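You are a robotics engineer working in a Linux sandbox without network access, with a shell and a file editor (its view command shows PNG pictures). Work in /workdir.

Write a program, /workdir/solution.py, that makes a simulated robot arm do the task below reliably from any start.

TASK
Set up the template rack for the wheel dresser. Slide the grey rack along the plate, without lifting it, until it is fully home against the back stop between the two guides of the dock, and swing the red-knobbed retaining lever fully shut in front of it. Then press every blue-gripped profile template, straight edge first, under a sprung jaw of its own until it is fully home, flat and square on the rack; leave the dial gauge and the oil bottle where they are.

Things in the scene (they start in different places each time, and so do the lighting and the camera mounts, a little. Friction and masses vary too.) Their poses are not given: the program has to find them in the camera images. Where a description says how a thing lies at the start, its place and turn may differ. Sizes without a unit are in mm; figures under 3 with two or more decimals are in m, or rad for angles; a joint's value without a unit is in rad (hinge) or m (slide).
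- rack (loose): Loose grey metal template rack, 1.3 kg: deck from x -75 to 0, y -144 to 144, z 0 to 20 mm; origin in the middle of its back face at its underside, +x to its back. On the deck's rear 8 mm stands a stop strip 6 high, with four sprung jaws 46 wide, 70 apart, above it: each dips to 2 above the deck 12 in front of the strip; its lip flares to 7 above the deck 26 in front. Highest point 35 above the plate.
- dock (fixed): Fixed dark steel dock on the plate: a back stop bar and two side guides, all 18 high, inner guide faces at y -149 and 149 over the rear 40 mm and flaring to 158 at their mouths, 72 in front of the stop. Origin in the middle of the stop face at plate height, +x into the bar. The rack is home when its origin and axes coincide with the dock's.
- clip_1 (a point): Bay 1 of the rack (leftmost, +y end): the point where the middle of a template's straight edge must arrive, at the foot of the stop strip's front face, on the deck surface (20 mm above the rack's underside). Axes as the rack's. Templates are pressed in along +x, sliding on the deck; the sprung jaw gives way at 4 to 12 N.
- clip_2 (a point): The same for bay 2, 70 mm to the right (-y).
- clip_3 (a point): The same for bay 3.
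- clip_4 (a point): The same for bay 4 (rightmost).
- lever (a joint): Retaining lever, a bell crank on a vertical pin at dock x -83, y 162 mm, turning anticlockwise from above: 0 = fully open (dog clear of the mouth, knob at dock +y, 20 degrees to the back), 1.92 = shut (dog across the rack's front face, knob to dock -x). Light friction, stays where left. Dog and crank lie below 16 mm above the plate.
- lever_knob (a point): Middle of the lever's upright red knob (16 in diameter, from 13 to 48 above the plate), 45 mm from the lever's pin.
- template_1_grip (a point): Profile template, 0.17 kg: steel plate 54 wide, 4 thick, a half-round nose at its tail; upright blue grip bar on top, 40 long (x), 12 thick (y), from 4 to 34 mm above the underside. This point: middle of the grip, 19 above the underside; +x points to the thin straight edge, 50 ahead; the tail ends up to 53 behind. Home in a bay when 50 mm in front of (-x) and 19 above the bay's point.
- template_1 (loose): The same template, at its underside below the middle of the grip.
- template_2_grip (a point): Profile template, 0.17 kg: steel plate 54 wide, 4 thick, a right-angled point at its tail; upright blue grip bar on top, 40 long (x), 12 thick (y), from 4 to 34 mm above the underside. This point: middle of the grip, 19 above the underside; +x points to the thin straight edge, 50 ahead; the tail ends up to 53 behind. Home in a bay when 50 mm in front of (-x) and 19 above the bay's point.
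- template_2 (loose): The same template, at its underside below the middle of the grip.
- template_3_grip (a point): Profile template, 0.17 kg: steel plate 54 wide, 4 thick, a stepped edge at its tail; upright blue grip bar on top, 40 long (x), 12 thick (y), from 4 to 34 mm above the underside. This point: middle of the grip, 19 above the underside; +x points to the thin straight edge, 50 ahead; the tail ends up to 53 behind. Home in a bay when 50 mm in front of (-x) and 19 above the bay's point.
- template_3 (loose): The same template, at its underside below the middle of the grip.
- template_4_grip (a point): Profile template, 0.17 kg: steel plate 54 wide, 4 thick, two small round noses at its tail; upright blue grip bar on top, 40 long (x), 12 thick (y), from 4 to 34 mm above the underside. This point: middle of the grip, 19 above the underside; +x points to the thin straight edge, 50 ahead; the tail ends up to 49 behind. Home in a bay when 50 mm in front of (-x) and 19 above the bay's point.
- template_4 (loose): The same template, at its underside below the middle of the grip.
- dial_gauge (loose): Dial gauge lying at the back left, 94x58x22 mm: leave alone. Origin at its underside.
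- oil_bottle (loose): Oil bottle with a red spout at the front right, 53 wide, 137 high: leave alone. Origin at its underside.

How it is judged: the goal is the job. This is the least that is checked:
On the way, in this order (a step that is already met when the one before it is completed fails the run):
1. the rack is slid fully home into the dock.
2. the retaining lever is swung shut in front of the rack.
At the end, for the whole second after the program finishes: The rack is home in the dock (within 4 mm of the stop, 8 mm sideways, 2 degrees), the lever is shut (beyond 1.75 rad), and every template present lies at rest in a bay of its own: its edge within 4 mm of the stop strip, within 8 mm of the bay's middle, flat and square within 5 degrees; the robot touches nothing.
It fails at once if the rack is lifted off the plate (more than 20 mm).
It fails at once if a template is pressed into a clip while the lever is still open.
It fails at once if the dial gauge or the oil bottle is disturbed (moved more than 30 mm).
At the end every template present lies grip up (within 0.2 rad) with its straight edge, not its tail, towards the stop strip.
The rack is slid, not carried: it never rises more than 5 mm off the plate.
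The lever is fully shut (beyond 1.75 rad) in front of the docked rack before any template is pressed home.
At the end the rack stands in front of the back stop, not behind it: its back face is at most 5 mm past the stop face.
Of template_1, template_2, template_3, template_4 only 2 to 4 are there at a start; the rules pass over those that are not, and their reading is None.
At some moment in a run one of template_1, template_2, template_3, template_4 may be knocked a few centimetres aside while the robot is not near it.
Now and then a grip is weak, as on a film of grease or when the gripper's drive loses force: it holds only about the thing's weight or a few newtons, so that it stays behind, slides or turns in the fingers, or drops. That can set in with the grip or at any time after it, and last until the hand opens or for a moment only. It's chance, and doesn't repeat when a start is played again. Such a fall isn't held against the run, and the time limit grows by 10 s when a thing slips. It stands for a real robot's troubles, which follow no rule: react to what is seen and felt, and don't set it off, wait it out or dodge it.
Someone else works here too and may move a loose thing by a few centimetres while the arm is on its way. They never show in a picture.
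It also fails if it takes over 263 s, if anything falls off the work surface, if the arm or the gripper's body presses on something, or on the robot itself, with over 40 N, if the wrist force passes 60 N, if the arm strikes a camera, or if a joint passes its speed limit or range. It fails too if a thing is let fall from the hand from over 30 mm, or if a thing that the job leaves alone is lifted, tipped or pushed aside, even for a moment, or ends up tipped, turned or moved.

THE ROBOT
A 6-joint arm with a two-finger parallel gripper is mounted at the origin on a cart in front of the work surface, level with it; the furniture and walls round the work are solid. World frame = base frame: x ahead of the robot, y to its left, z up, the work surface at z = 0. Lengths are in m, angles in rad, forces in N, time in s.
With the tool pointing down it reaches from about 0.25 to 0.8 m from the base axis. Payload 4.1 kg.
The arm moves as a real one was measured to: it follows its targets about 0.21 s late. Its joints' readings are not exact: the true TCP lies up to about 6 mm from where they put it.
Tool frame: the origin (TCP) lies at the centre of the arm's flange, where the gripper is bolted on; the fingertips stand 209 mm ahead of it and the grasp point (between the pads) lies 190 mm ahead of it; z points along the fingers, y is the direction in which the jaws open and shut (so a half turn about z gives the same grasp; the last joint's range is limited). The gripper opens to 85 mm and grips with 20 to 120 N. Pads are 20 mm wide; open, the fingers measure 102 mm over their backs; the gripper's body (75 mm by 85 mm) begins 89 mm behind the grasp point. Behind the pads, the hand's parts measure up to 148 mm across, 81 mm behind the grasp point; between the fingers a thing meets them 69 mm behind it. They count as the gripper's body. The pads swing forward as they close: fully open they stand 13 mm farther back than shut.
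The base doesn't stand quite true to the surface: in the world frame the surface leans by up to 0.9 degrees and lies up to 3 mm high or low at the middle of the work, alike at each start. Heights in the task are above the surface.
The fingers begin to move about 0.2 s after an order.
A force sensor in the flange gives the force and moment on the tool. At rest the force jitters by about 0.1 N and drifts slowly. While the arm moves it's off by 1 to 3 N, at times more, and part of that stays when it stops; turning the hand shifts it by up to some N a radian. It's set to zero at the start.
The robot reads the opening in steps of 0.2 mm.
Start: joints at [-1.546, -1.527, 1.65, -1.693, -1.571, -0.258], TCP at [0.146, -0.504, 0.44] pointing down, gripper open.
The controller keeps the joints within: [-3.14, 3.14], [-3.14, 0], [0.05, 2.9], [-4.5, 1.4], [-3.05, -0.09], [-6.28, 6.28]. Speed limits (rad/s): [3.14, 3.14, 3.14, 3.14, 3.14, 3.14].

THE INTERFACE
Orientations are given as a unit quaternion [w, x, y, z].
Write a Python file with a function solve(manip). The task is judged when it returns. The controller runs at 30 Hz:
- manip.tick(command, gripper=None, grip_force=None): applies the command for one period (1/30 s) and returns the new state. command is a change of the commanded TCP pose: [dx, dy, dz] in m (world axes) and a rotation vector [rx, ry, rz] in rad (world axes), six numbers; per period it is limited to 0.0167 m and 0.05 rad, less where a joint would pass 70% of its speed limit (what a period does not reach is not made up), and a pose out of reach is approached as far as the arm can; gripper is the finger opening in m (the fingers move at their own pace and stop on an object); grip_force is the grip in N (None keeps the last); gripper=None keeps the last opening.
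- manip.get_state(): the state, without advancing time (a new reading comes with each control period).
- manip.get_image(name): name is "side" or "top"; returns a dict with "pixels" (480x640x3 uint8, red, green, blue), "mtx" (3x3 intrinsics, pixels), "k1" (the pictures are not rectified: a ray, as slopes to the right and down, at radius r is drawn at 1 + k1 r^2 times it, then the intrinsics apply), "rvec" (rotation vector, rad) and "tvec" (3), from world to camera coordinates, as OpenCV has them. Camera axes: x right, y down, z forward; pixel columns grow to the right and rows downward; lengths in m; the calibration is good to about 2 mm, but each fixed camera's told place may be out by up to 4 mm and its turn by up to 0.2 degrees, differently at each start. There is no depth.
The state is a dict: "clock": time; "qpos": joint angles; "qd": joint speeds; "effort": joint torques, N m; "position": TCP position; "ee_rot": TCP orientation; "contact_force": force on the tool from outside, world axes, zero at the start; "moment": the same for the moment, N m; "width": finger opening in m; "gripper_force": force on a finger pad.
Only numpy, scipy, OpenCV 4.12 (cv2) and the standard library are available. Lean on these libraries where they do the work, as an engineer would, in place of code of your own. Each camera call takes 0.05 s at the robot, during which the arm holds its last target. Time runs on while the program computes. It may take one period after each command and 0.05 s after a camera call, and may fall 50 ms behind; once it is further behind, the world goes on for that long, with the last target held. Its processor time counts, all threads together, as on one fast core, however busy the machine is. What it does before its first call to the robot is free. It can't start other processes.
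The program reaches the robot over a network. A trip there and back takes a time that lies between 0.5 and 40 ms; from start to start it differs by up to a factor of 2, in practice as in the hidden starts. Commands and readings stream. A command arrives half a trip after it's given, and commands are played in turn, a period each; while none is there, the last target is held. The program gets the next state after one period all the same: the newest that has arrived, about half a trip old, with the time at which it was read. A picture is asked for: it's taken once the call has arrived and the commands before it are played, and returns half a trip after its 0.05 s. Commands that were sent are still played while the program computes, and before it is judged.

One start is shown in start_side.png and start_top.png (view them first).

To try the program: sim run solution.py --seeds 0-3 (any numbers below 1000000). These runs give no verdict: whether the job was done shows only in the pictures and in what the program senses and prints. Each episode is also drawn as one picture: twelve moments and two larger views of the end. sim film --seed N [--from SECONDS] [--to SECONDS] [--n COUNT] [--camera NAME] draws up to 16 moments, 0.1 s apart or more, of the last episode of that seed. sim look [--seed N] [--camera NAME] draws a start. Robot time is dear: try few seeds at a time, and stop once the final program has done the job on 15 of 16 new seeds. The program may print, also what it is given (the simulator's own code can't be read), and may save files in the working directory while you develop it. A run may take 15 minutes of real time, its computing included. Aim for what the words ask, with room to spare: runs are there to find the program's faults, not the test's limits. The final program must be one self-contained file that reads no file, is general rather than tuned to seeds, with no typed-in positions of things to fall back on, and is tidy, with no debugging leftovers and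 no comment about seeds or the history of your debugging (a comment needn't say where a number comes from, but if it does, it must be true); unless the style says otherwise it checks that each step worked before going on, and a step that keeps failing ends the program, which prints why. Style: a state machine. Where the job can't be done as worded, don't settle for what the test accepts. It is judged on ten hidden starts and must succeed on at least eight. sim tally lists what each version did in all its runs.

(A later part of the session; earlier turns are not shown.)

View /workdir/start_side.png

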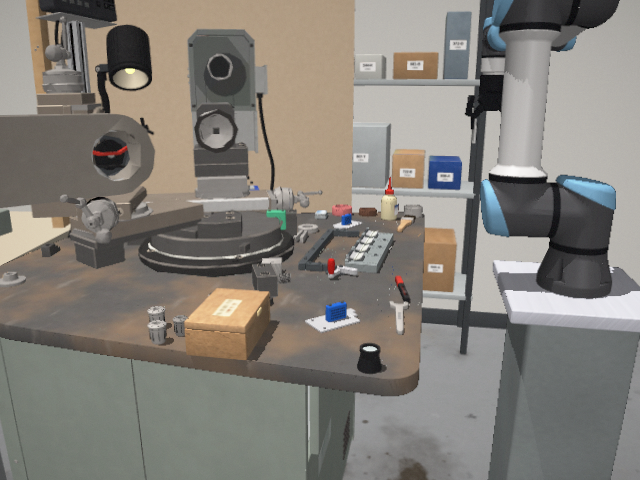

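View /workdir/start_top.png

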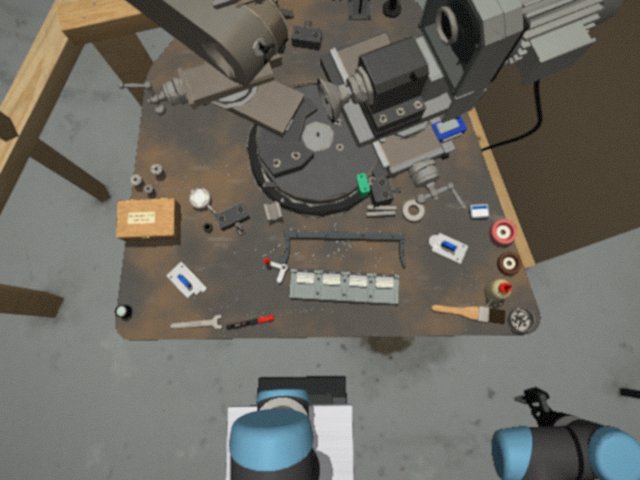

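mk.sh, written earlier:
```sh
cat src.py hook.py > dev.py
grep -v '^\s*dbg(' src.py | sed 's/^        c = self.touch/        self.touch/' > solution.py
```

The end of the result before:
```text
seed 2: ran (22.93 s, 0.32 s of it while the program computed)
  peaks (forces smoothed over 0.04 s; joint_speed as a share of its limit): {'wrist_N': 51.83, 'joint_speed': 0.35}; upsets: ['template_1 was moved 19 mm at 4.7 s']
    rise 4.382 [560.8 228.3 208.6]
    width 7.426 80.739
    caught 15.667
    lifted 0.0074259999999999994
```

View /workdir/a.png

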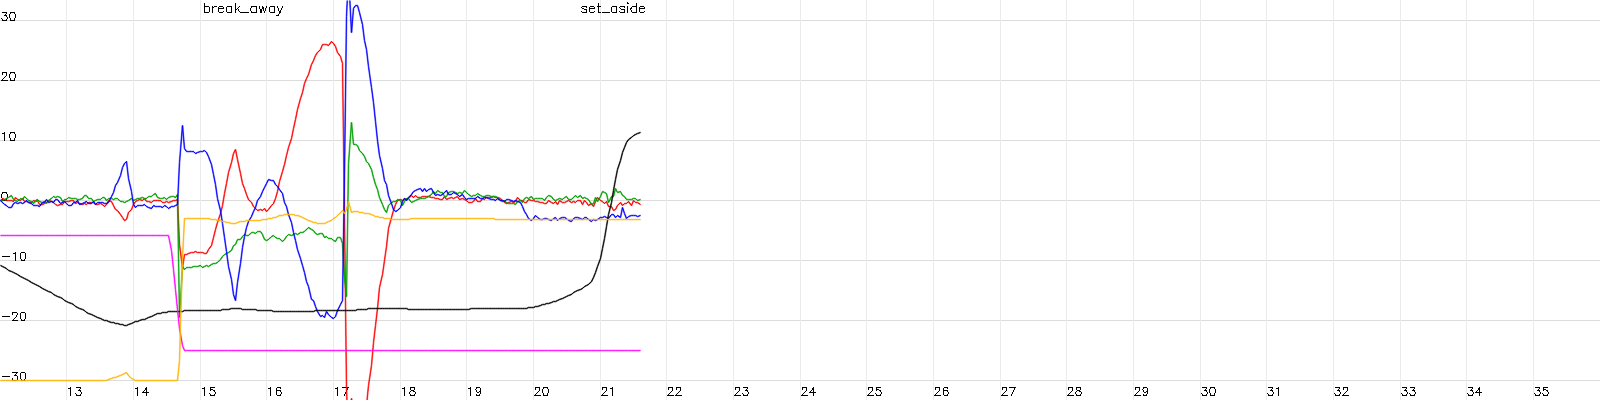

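```bash
cd /workdir; sh mk.sh; grep -n 'dbg' solution.py; awk 'length>120' solution.py; md5sum solution.py; time sim run solution.py --seeds 100-107 | tee f1.log
```

```text
3d94944ad8f32df5a29809c68c253b6c  solution.py
seed 100: ran (190.4 s, 2.02 s of it while the program computed)
  peaks (forces smoothed over 0.04 s; joint_speed as a share of its limit): {'wrist_N': 34.04, 'joint_speed': 0.54}; upsets: ['template_4 knocked at 7.6 s']
  printed:
    94 s, carry: the template has shifted in the fingers
    139 s, carry: the template has shifted in the fingers
    Done: rack home, lever shut, 4 templates in their bays.
seed 101: ran (154.34 s, 1.6 s of it while the program computed)
  peaks (forces smoothed over 0.04 s; joint_speed as a share of its limit): {'wrist_N': 32.95, 'joint_speed': 0.52}; upsets: ['template_1 knocked at 28.5 s']
  printed:
    85 s, carry: the grip has gone weak
    Done: rack home, lever shut, 4 templates in their bays.
seed 102: ran (99.33 s, 0.91 s of it while the program computed)
  peaks (forces smoothed over 0.04 s; joint_speed as a share of its limit): {'wrist_N': 33.19, 'joint_speed': 0.64}; upsets: ['template_4 knocked at 10.1 s', 'template_2 was moved 26 mm at 45.0 s']
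  printed:
    Done: rack home, lever shut, 2 templates in their bays.
seed 103: ran (101.1 s, 0.78 s of it while the program computed)
  peaks (forces smoothed over 0.04 s; joint_speed as a share of its limit): {'wrist_N': 38.15, 'joint_speed': 0.57}; upsets: ['template_2 was moved 18 mm at 3.3 s', 'template_4 knocked at 21.9 s']
  printed:
    Done: rack home, lever shut, 2 templates in their bays.
seed 104: ran (154.32 s, 1.61 s of it while the program computed)
  peaks (forces smoothed over 0.04 s; joint_speed as a share of its limit): {'wrist_N': 34.66, 'joint_speed': 0.61}; upsets: ['template_1 knocked at 27.2 s']
  printed:
    85 s, carry: the grip has gone weak
    Done: rack home, lever shut, 4 templates in their bays.
seed 105: ran (120.85 s, 1.04 s of it while the program computed)
  peaks (forces smoothed over 0.04 s; joint_speed as a share of its limit): {'wrist_N': 34.61, 'joint_speed': 0.52}; upsets: ['template_2 knocked at 27.3 s', 'template_1 was moved 29 mm at 49.4 s']
  printed:
    Done: rack home, lever shut, 3 templates in their bays.
seed 106: ran (157.82 s, 1.4 s of it while the program computed)
  peaks (forces smoothed over 0.04 s; joint_speed as a share of its limit): {'wrist_N': 32.67, 'joint_speed': 0.55}; upsets: ['template_2 knocked at 42.2 s']
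  printed:
    130 s, carry: the grip has gone weak
    Done: rack home, lever shut, 4 templates in their bays.
seed 107: ran (143.42 s, 1.25 s of it while the program computed)
  peaks (forces smoothed over 0.04 s; joint_speed as a share of its limit): {'wrist_N': 32.66, 'joint_speed': 0.51}; upsets: ['template_2 knocked at 50.4 s']
  printed:
    Done: rack home, lever shut, 4 templates in their bays.
seed 100 drawn, picture: /workdir/pics/film_31_100.png
seed 101 drawn, picture: /workdir/pics/film_31_101.png
seed 102 drawn, picture: /workdir/pics/film_31_102.png
seed 103 drawn, picture: /workdir/pics/film_31_103.png
seed 104 drawn, picture: /workdir/pics/film_31_104.png
seed 105 drawn, picture: /workdir/pics/film_31_105.png
seed 106 drawn, picture: /workdir/pics/film_31_106.png
seed 107 drawn, picture: /workdir/pics/film_31_107.png
8 run

real	12m56.957s
user	0m0.034s
sys	0m0.007s
```

```bash
cd /workdir; sim run solution.py --seeds 108-115 | tee f2.log | grep -v drawn; python3 - <<'E'
import re,cv2,numpy as np
for log,out in(('f1.log','a.png'),('f2.log','b.png')):
    o=[]
    for f in re.findall(r'picture: (\S+)',open(log).read()):
        im=cv2.imread(f)
        a=cv2.resize(im[850:990,105:510],None,fx=2,fy=2,interpolation=cv2.INTER_CUBIC); b=cv2.resize(im[850:962,860:956],(240,280),interpolation=cv2.INTER_CUBIC)
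        q=cv2.convertScaleAbs(np.hstack([a,b]),alpha=1.3); cv2.putText(q,f[-7:-4],(5,20),0,.7,(0,255,255),2); o.append(q)
    cv2.imwrite(out,np.vstack([np.hstack(o[i:i+2]) for i in range(0,8,2)]))
E
```

View /workdir/a.png

View /workdir/b.png

```text
seed 108: ran (126.29 s, 1.02 s of it while the program computed)
  peaks (forces smoothed over 0.04 s; joint_speed as a share of its limit): {'wrist_N': 34.0, 'joint_speed': 0.51}; upsets: ['template_1 was moved 27 mm at 15.5 s', 'template_1 knocked at 50.5 s']
  printed:
    67 s, carry: the grip bar is not between the pads
    77 s, carry: the grip has gone weak
    Done: rack home, lever shut, 2 templates in their bays.
seed 109: ran (114.32 s, 0.79 s of it while the program computed)
  peaks (forces smoothed over 0.04 s; joint_speed as a share of its limit): {'wrist_N': 34.83, 'joint_speed': 0.51}
  printed:
    86 s, carry: the grip has gone weak
    Done: rack home, lever shut, 2 templates in their bays.
seed 110: ran (197.21 s, 1.62 s of it while the program computed)
  peaks (forces smoothed over 0.04 s; joint_speed as a share of its limit): {'wrist_N': 36.55, 'joint_speed': 0.6}; upsets: ['template_3 knocked at 45.7 s']
  printed:
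    74 s, carry: the template has shifted in the fingers
    120 s, carry: the template has shifted in the fingers
    Done: rack home, lever shut, 4 templates in their bays.
seed 111: ran (141.04 s, 1.1 s of it while the program computed)
  peaks (forces smoothed over 0.04 s; joint_speed as a share of its limit): {'wrist_N': 33.63, 'joint_speed': 0.5}; upsets: ['template_1 knocked at 12.0 s']
  printed:
    Done: rack home, lever shut, 3 templates in their bays.
seed 112: ran (140.86 s, 1.29 s of it while the program computed)
  peaks (forces smoothed over 0.04 s; joint_speed as a share of its limit): {'wrist_N': 36.66, 'joint_speed': 0.56}; upsets: ['template_1 knocked at 50.3 s']
  printed:
    Done: rack home, lever shut, 4 templates in their bays.
seed 113: ran (122.13 s, 0.83 s of it while the program computed)
  peaks (forces smoothed over 0.04 s; joint_speed as a share of its limit): {'wrist_N': 34.58, 'joint_speed': 0.57}
  printed:
    91 s, carry: the template has shifted in the fingers
    Done: rack home, lever shut, 2 templates in their bays.
seed 114: ran (120.87 s, 1.01 s of it while the program computed)
  peaks (forces smoothed over 0.04 s; joint_speed as a share of its limit): {'wrist_N': 33.84, 'joint_speed': 0.61}; upsets: ['template_1 knocked at 8.4 s']
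  printed:
    Done: rack home, lever shut, 3 templates in their bays.
seed 115: ran (147.9 s, 1.28 s of it while the program computed)
  peaks (forces smoothed over 0.04 s; joint_speed as a share of its limit): {'wrist_N': 36.07, 'joint_speed': 0.53}; upsets: ['template_1 knocked at 32.0 s']
  printed:
    Done: rack home, lever shut, 4 templates in their bays.
8 run
```

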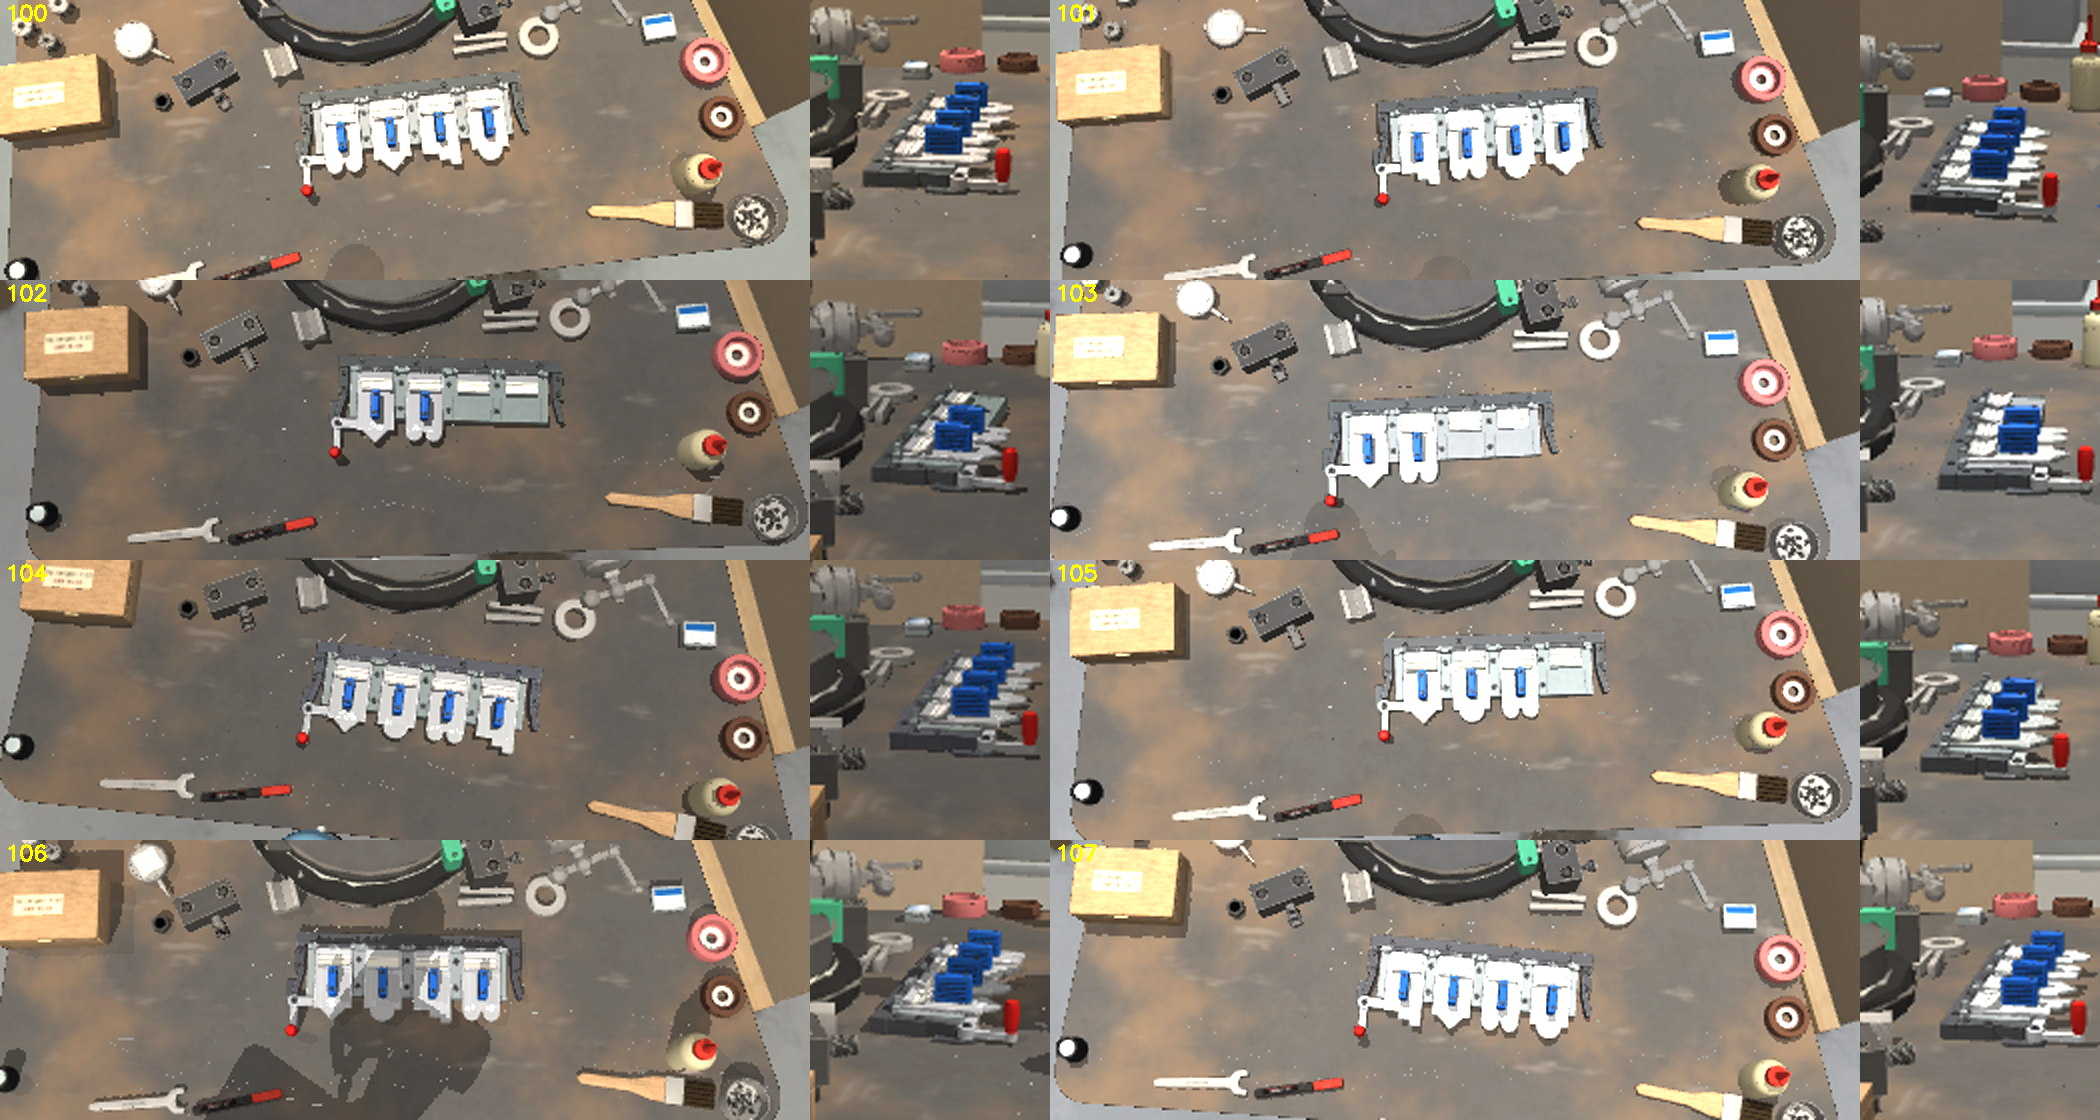

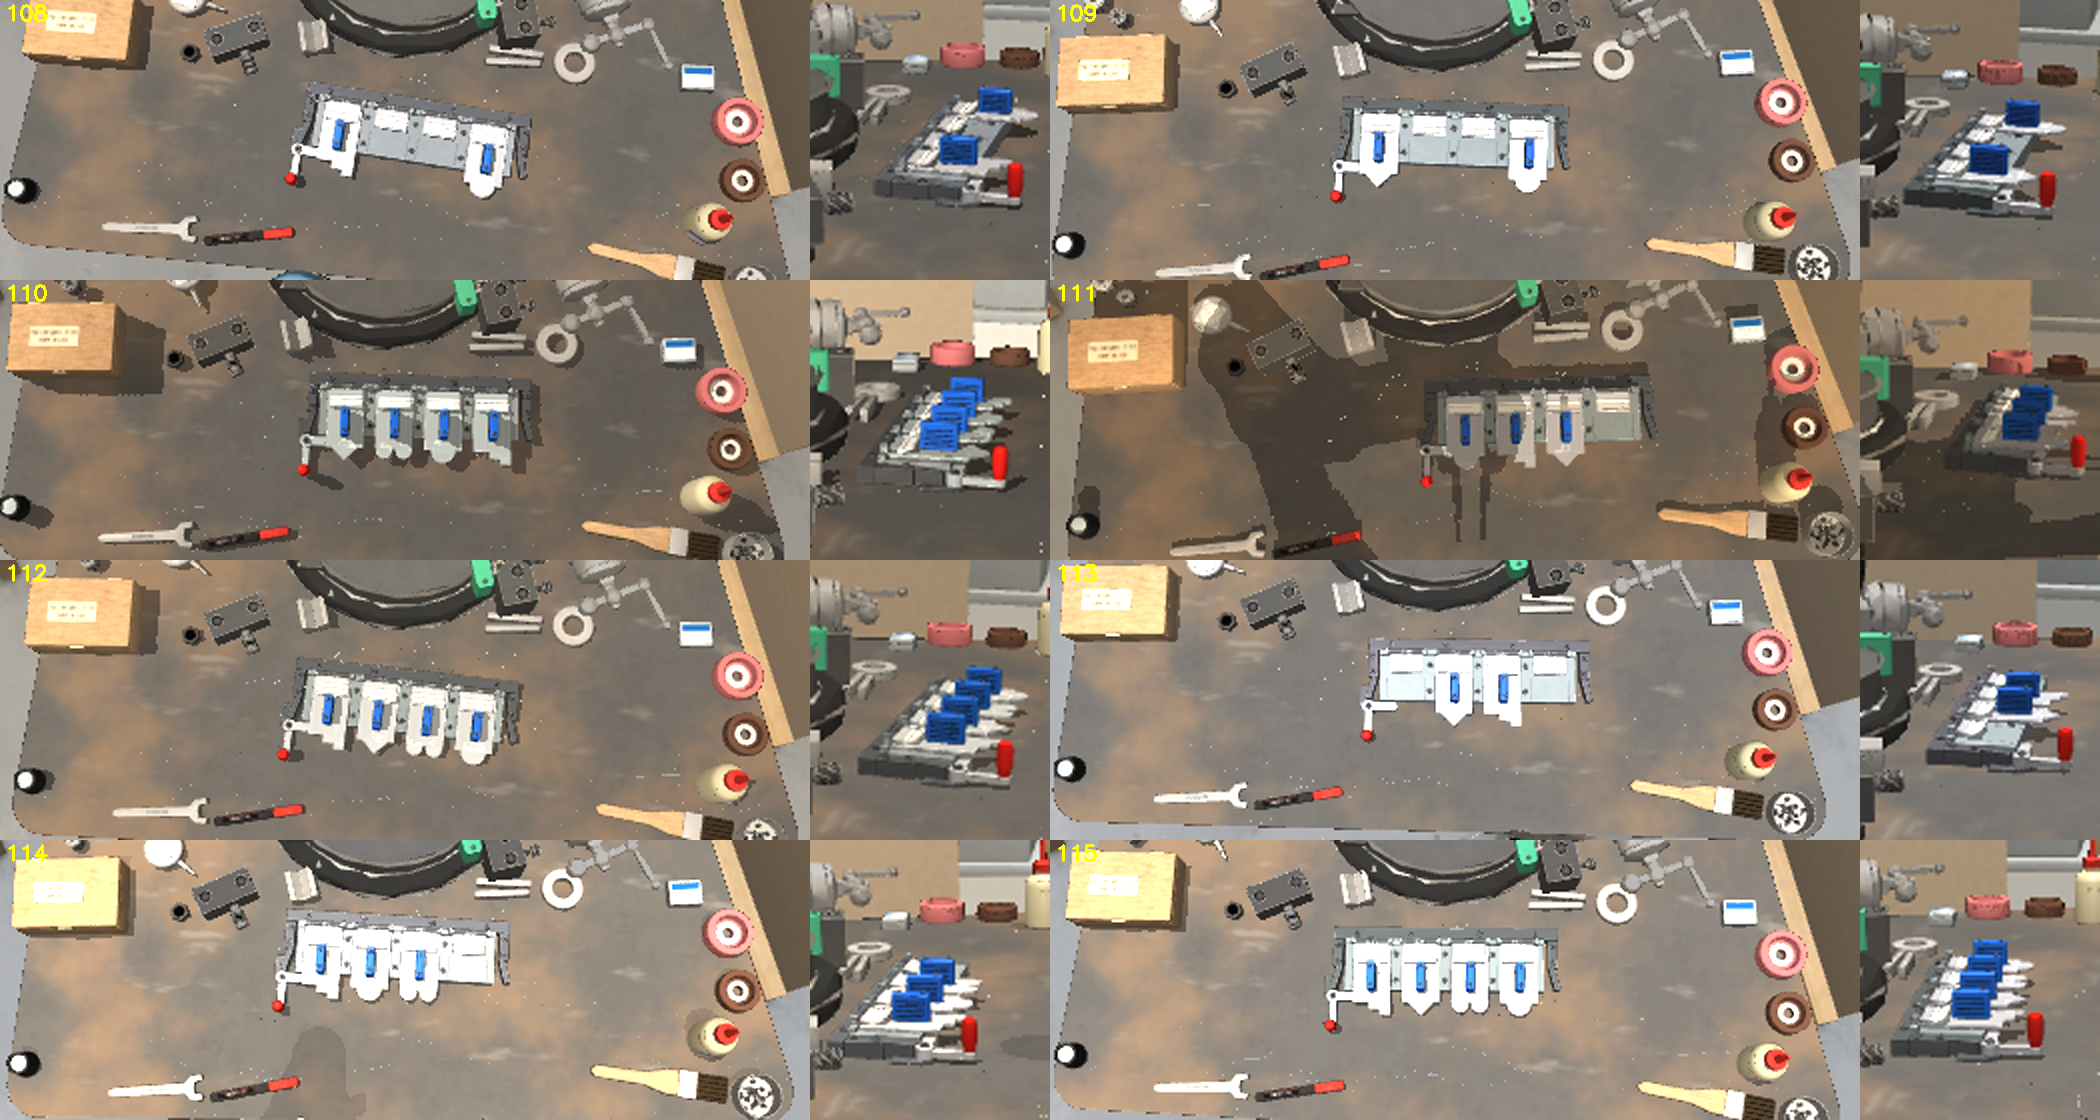

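```bash
cd /workdir; a=$(sim film --seed 108 --from 64.5 --to 68 --n 12 --camera side | grep -o '/workdir\S*png'); cp $a a.png; b=$(sim film --seed 111 --from 56 --to 141 --n 16 --camera side| grep -o '/workdir\S*png'); cp $b b.png; md5sum solution.py; sim tally | tail -25; grep -nE 'seed|dbg|open\(|DBG' solution.py
```

View /workdir/a.png

View /workdir/b.png

```text
3d94944ad8f32df5a29809c68c253b6c  solution.py
version 1, grab.py: 8 runs, on seeds 0-7; peak wrist force 0 N, highest fall 0 mm, largest shift of a thing to be left alone 0 mm
version 2, t1.py: 1 runs, on seeds 0; peak wrist force 44 N, highest fall 0 mm, largest shift of a thing to be left alone 0 mm
version 3, dev.py: 1 runs, on seeds 0; peak wrist force 36 N, highest fall 0 mm, largest shift of a thing to be left alone 0 mm
version 4, dev.py: 2 runs, on seeds 0-1; peak wrist force 37 N, highest fall 0 mm, largest shift of a thing to be left alone 0 mm
version 5, dev.py: 2 runs, on seeds 0-1; peak wrist force 38 N, highest fall 0 mm, largest shift of a thing to be left alone 0 mm
version 6, inj.py: 3 runs, on seeds 2-4; peak wrist force 39 N, highest fall 22 mm, largest shift of a thing to be left alone 0 mm
version 7, inj.py: 2 runs, on seeds 0,2; peak wrist force 64 N, highest fall 1 mm, largest shift of a thing to be left alone 0 mm
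version 8, inj.py: 1 runs, on seeds 2; peak wrist force 36 N, highest fall 10 mm, largest shift of a thing to be left alone 0 mm
version 9, inj.py: 2 runs, on seeds 2; peak wrist force 40 N, highest fall 0 mm, largest shift of a thing to be left alone 0 mm
version 10, inj.py: 1 runs, on seeds 2; peak wrist force 52 N, highest fall 0 mm, largest shift of a thing to be left alone 0 mm
version 11, solution.py as it stands: 16 runs, on seeds 100-115; peak wrist force 38 N, highest fall 1 mm, largest shift of a thing to be left alone 0 mm
```

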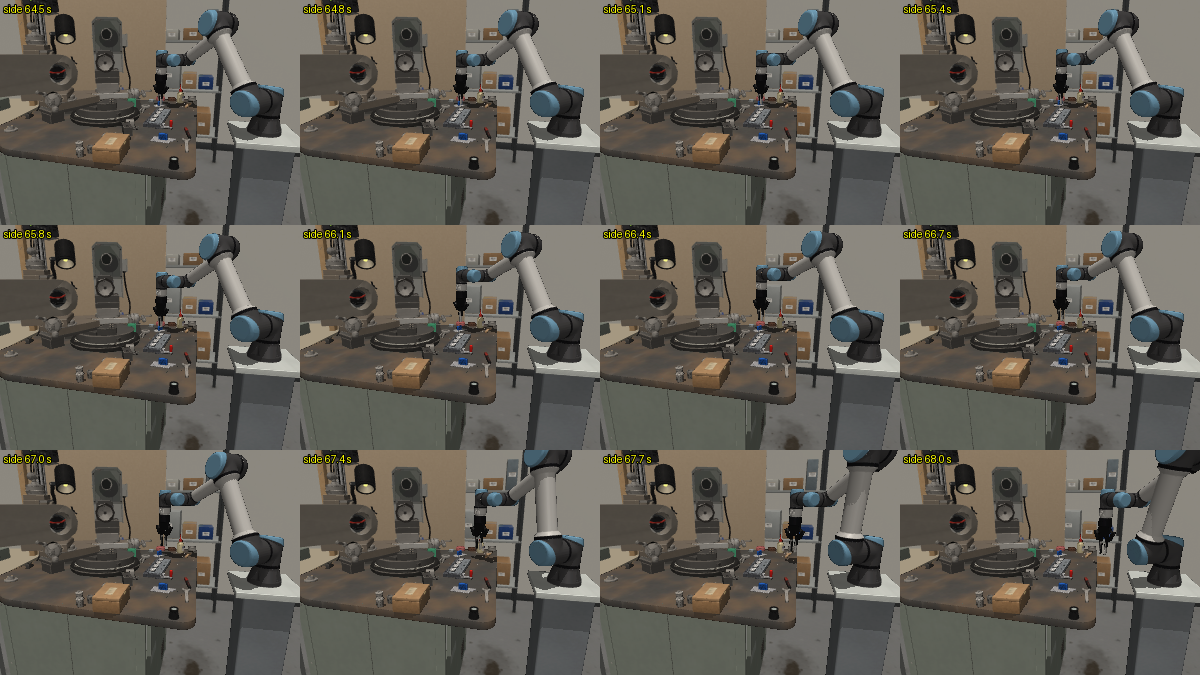

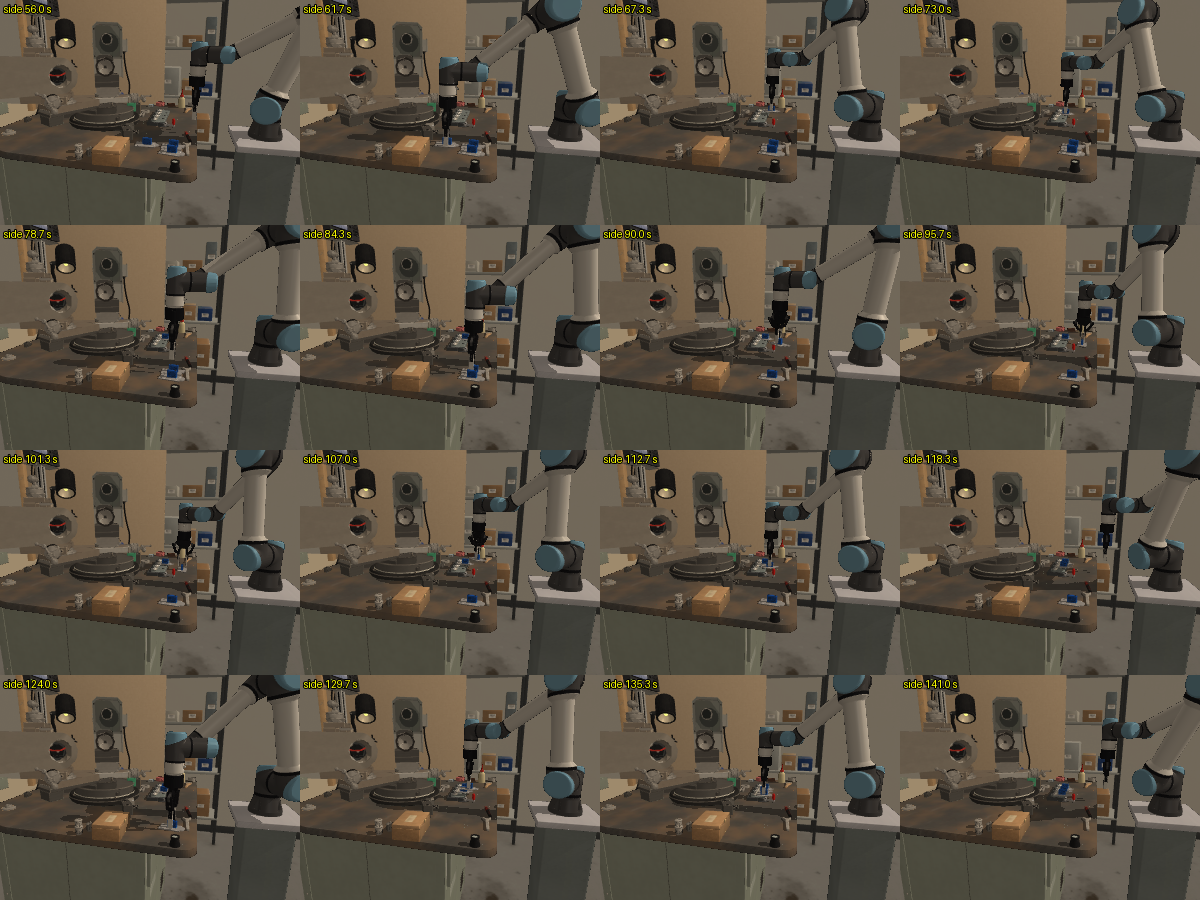

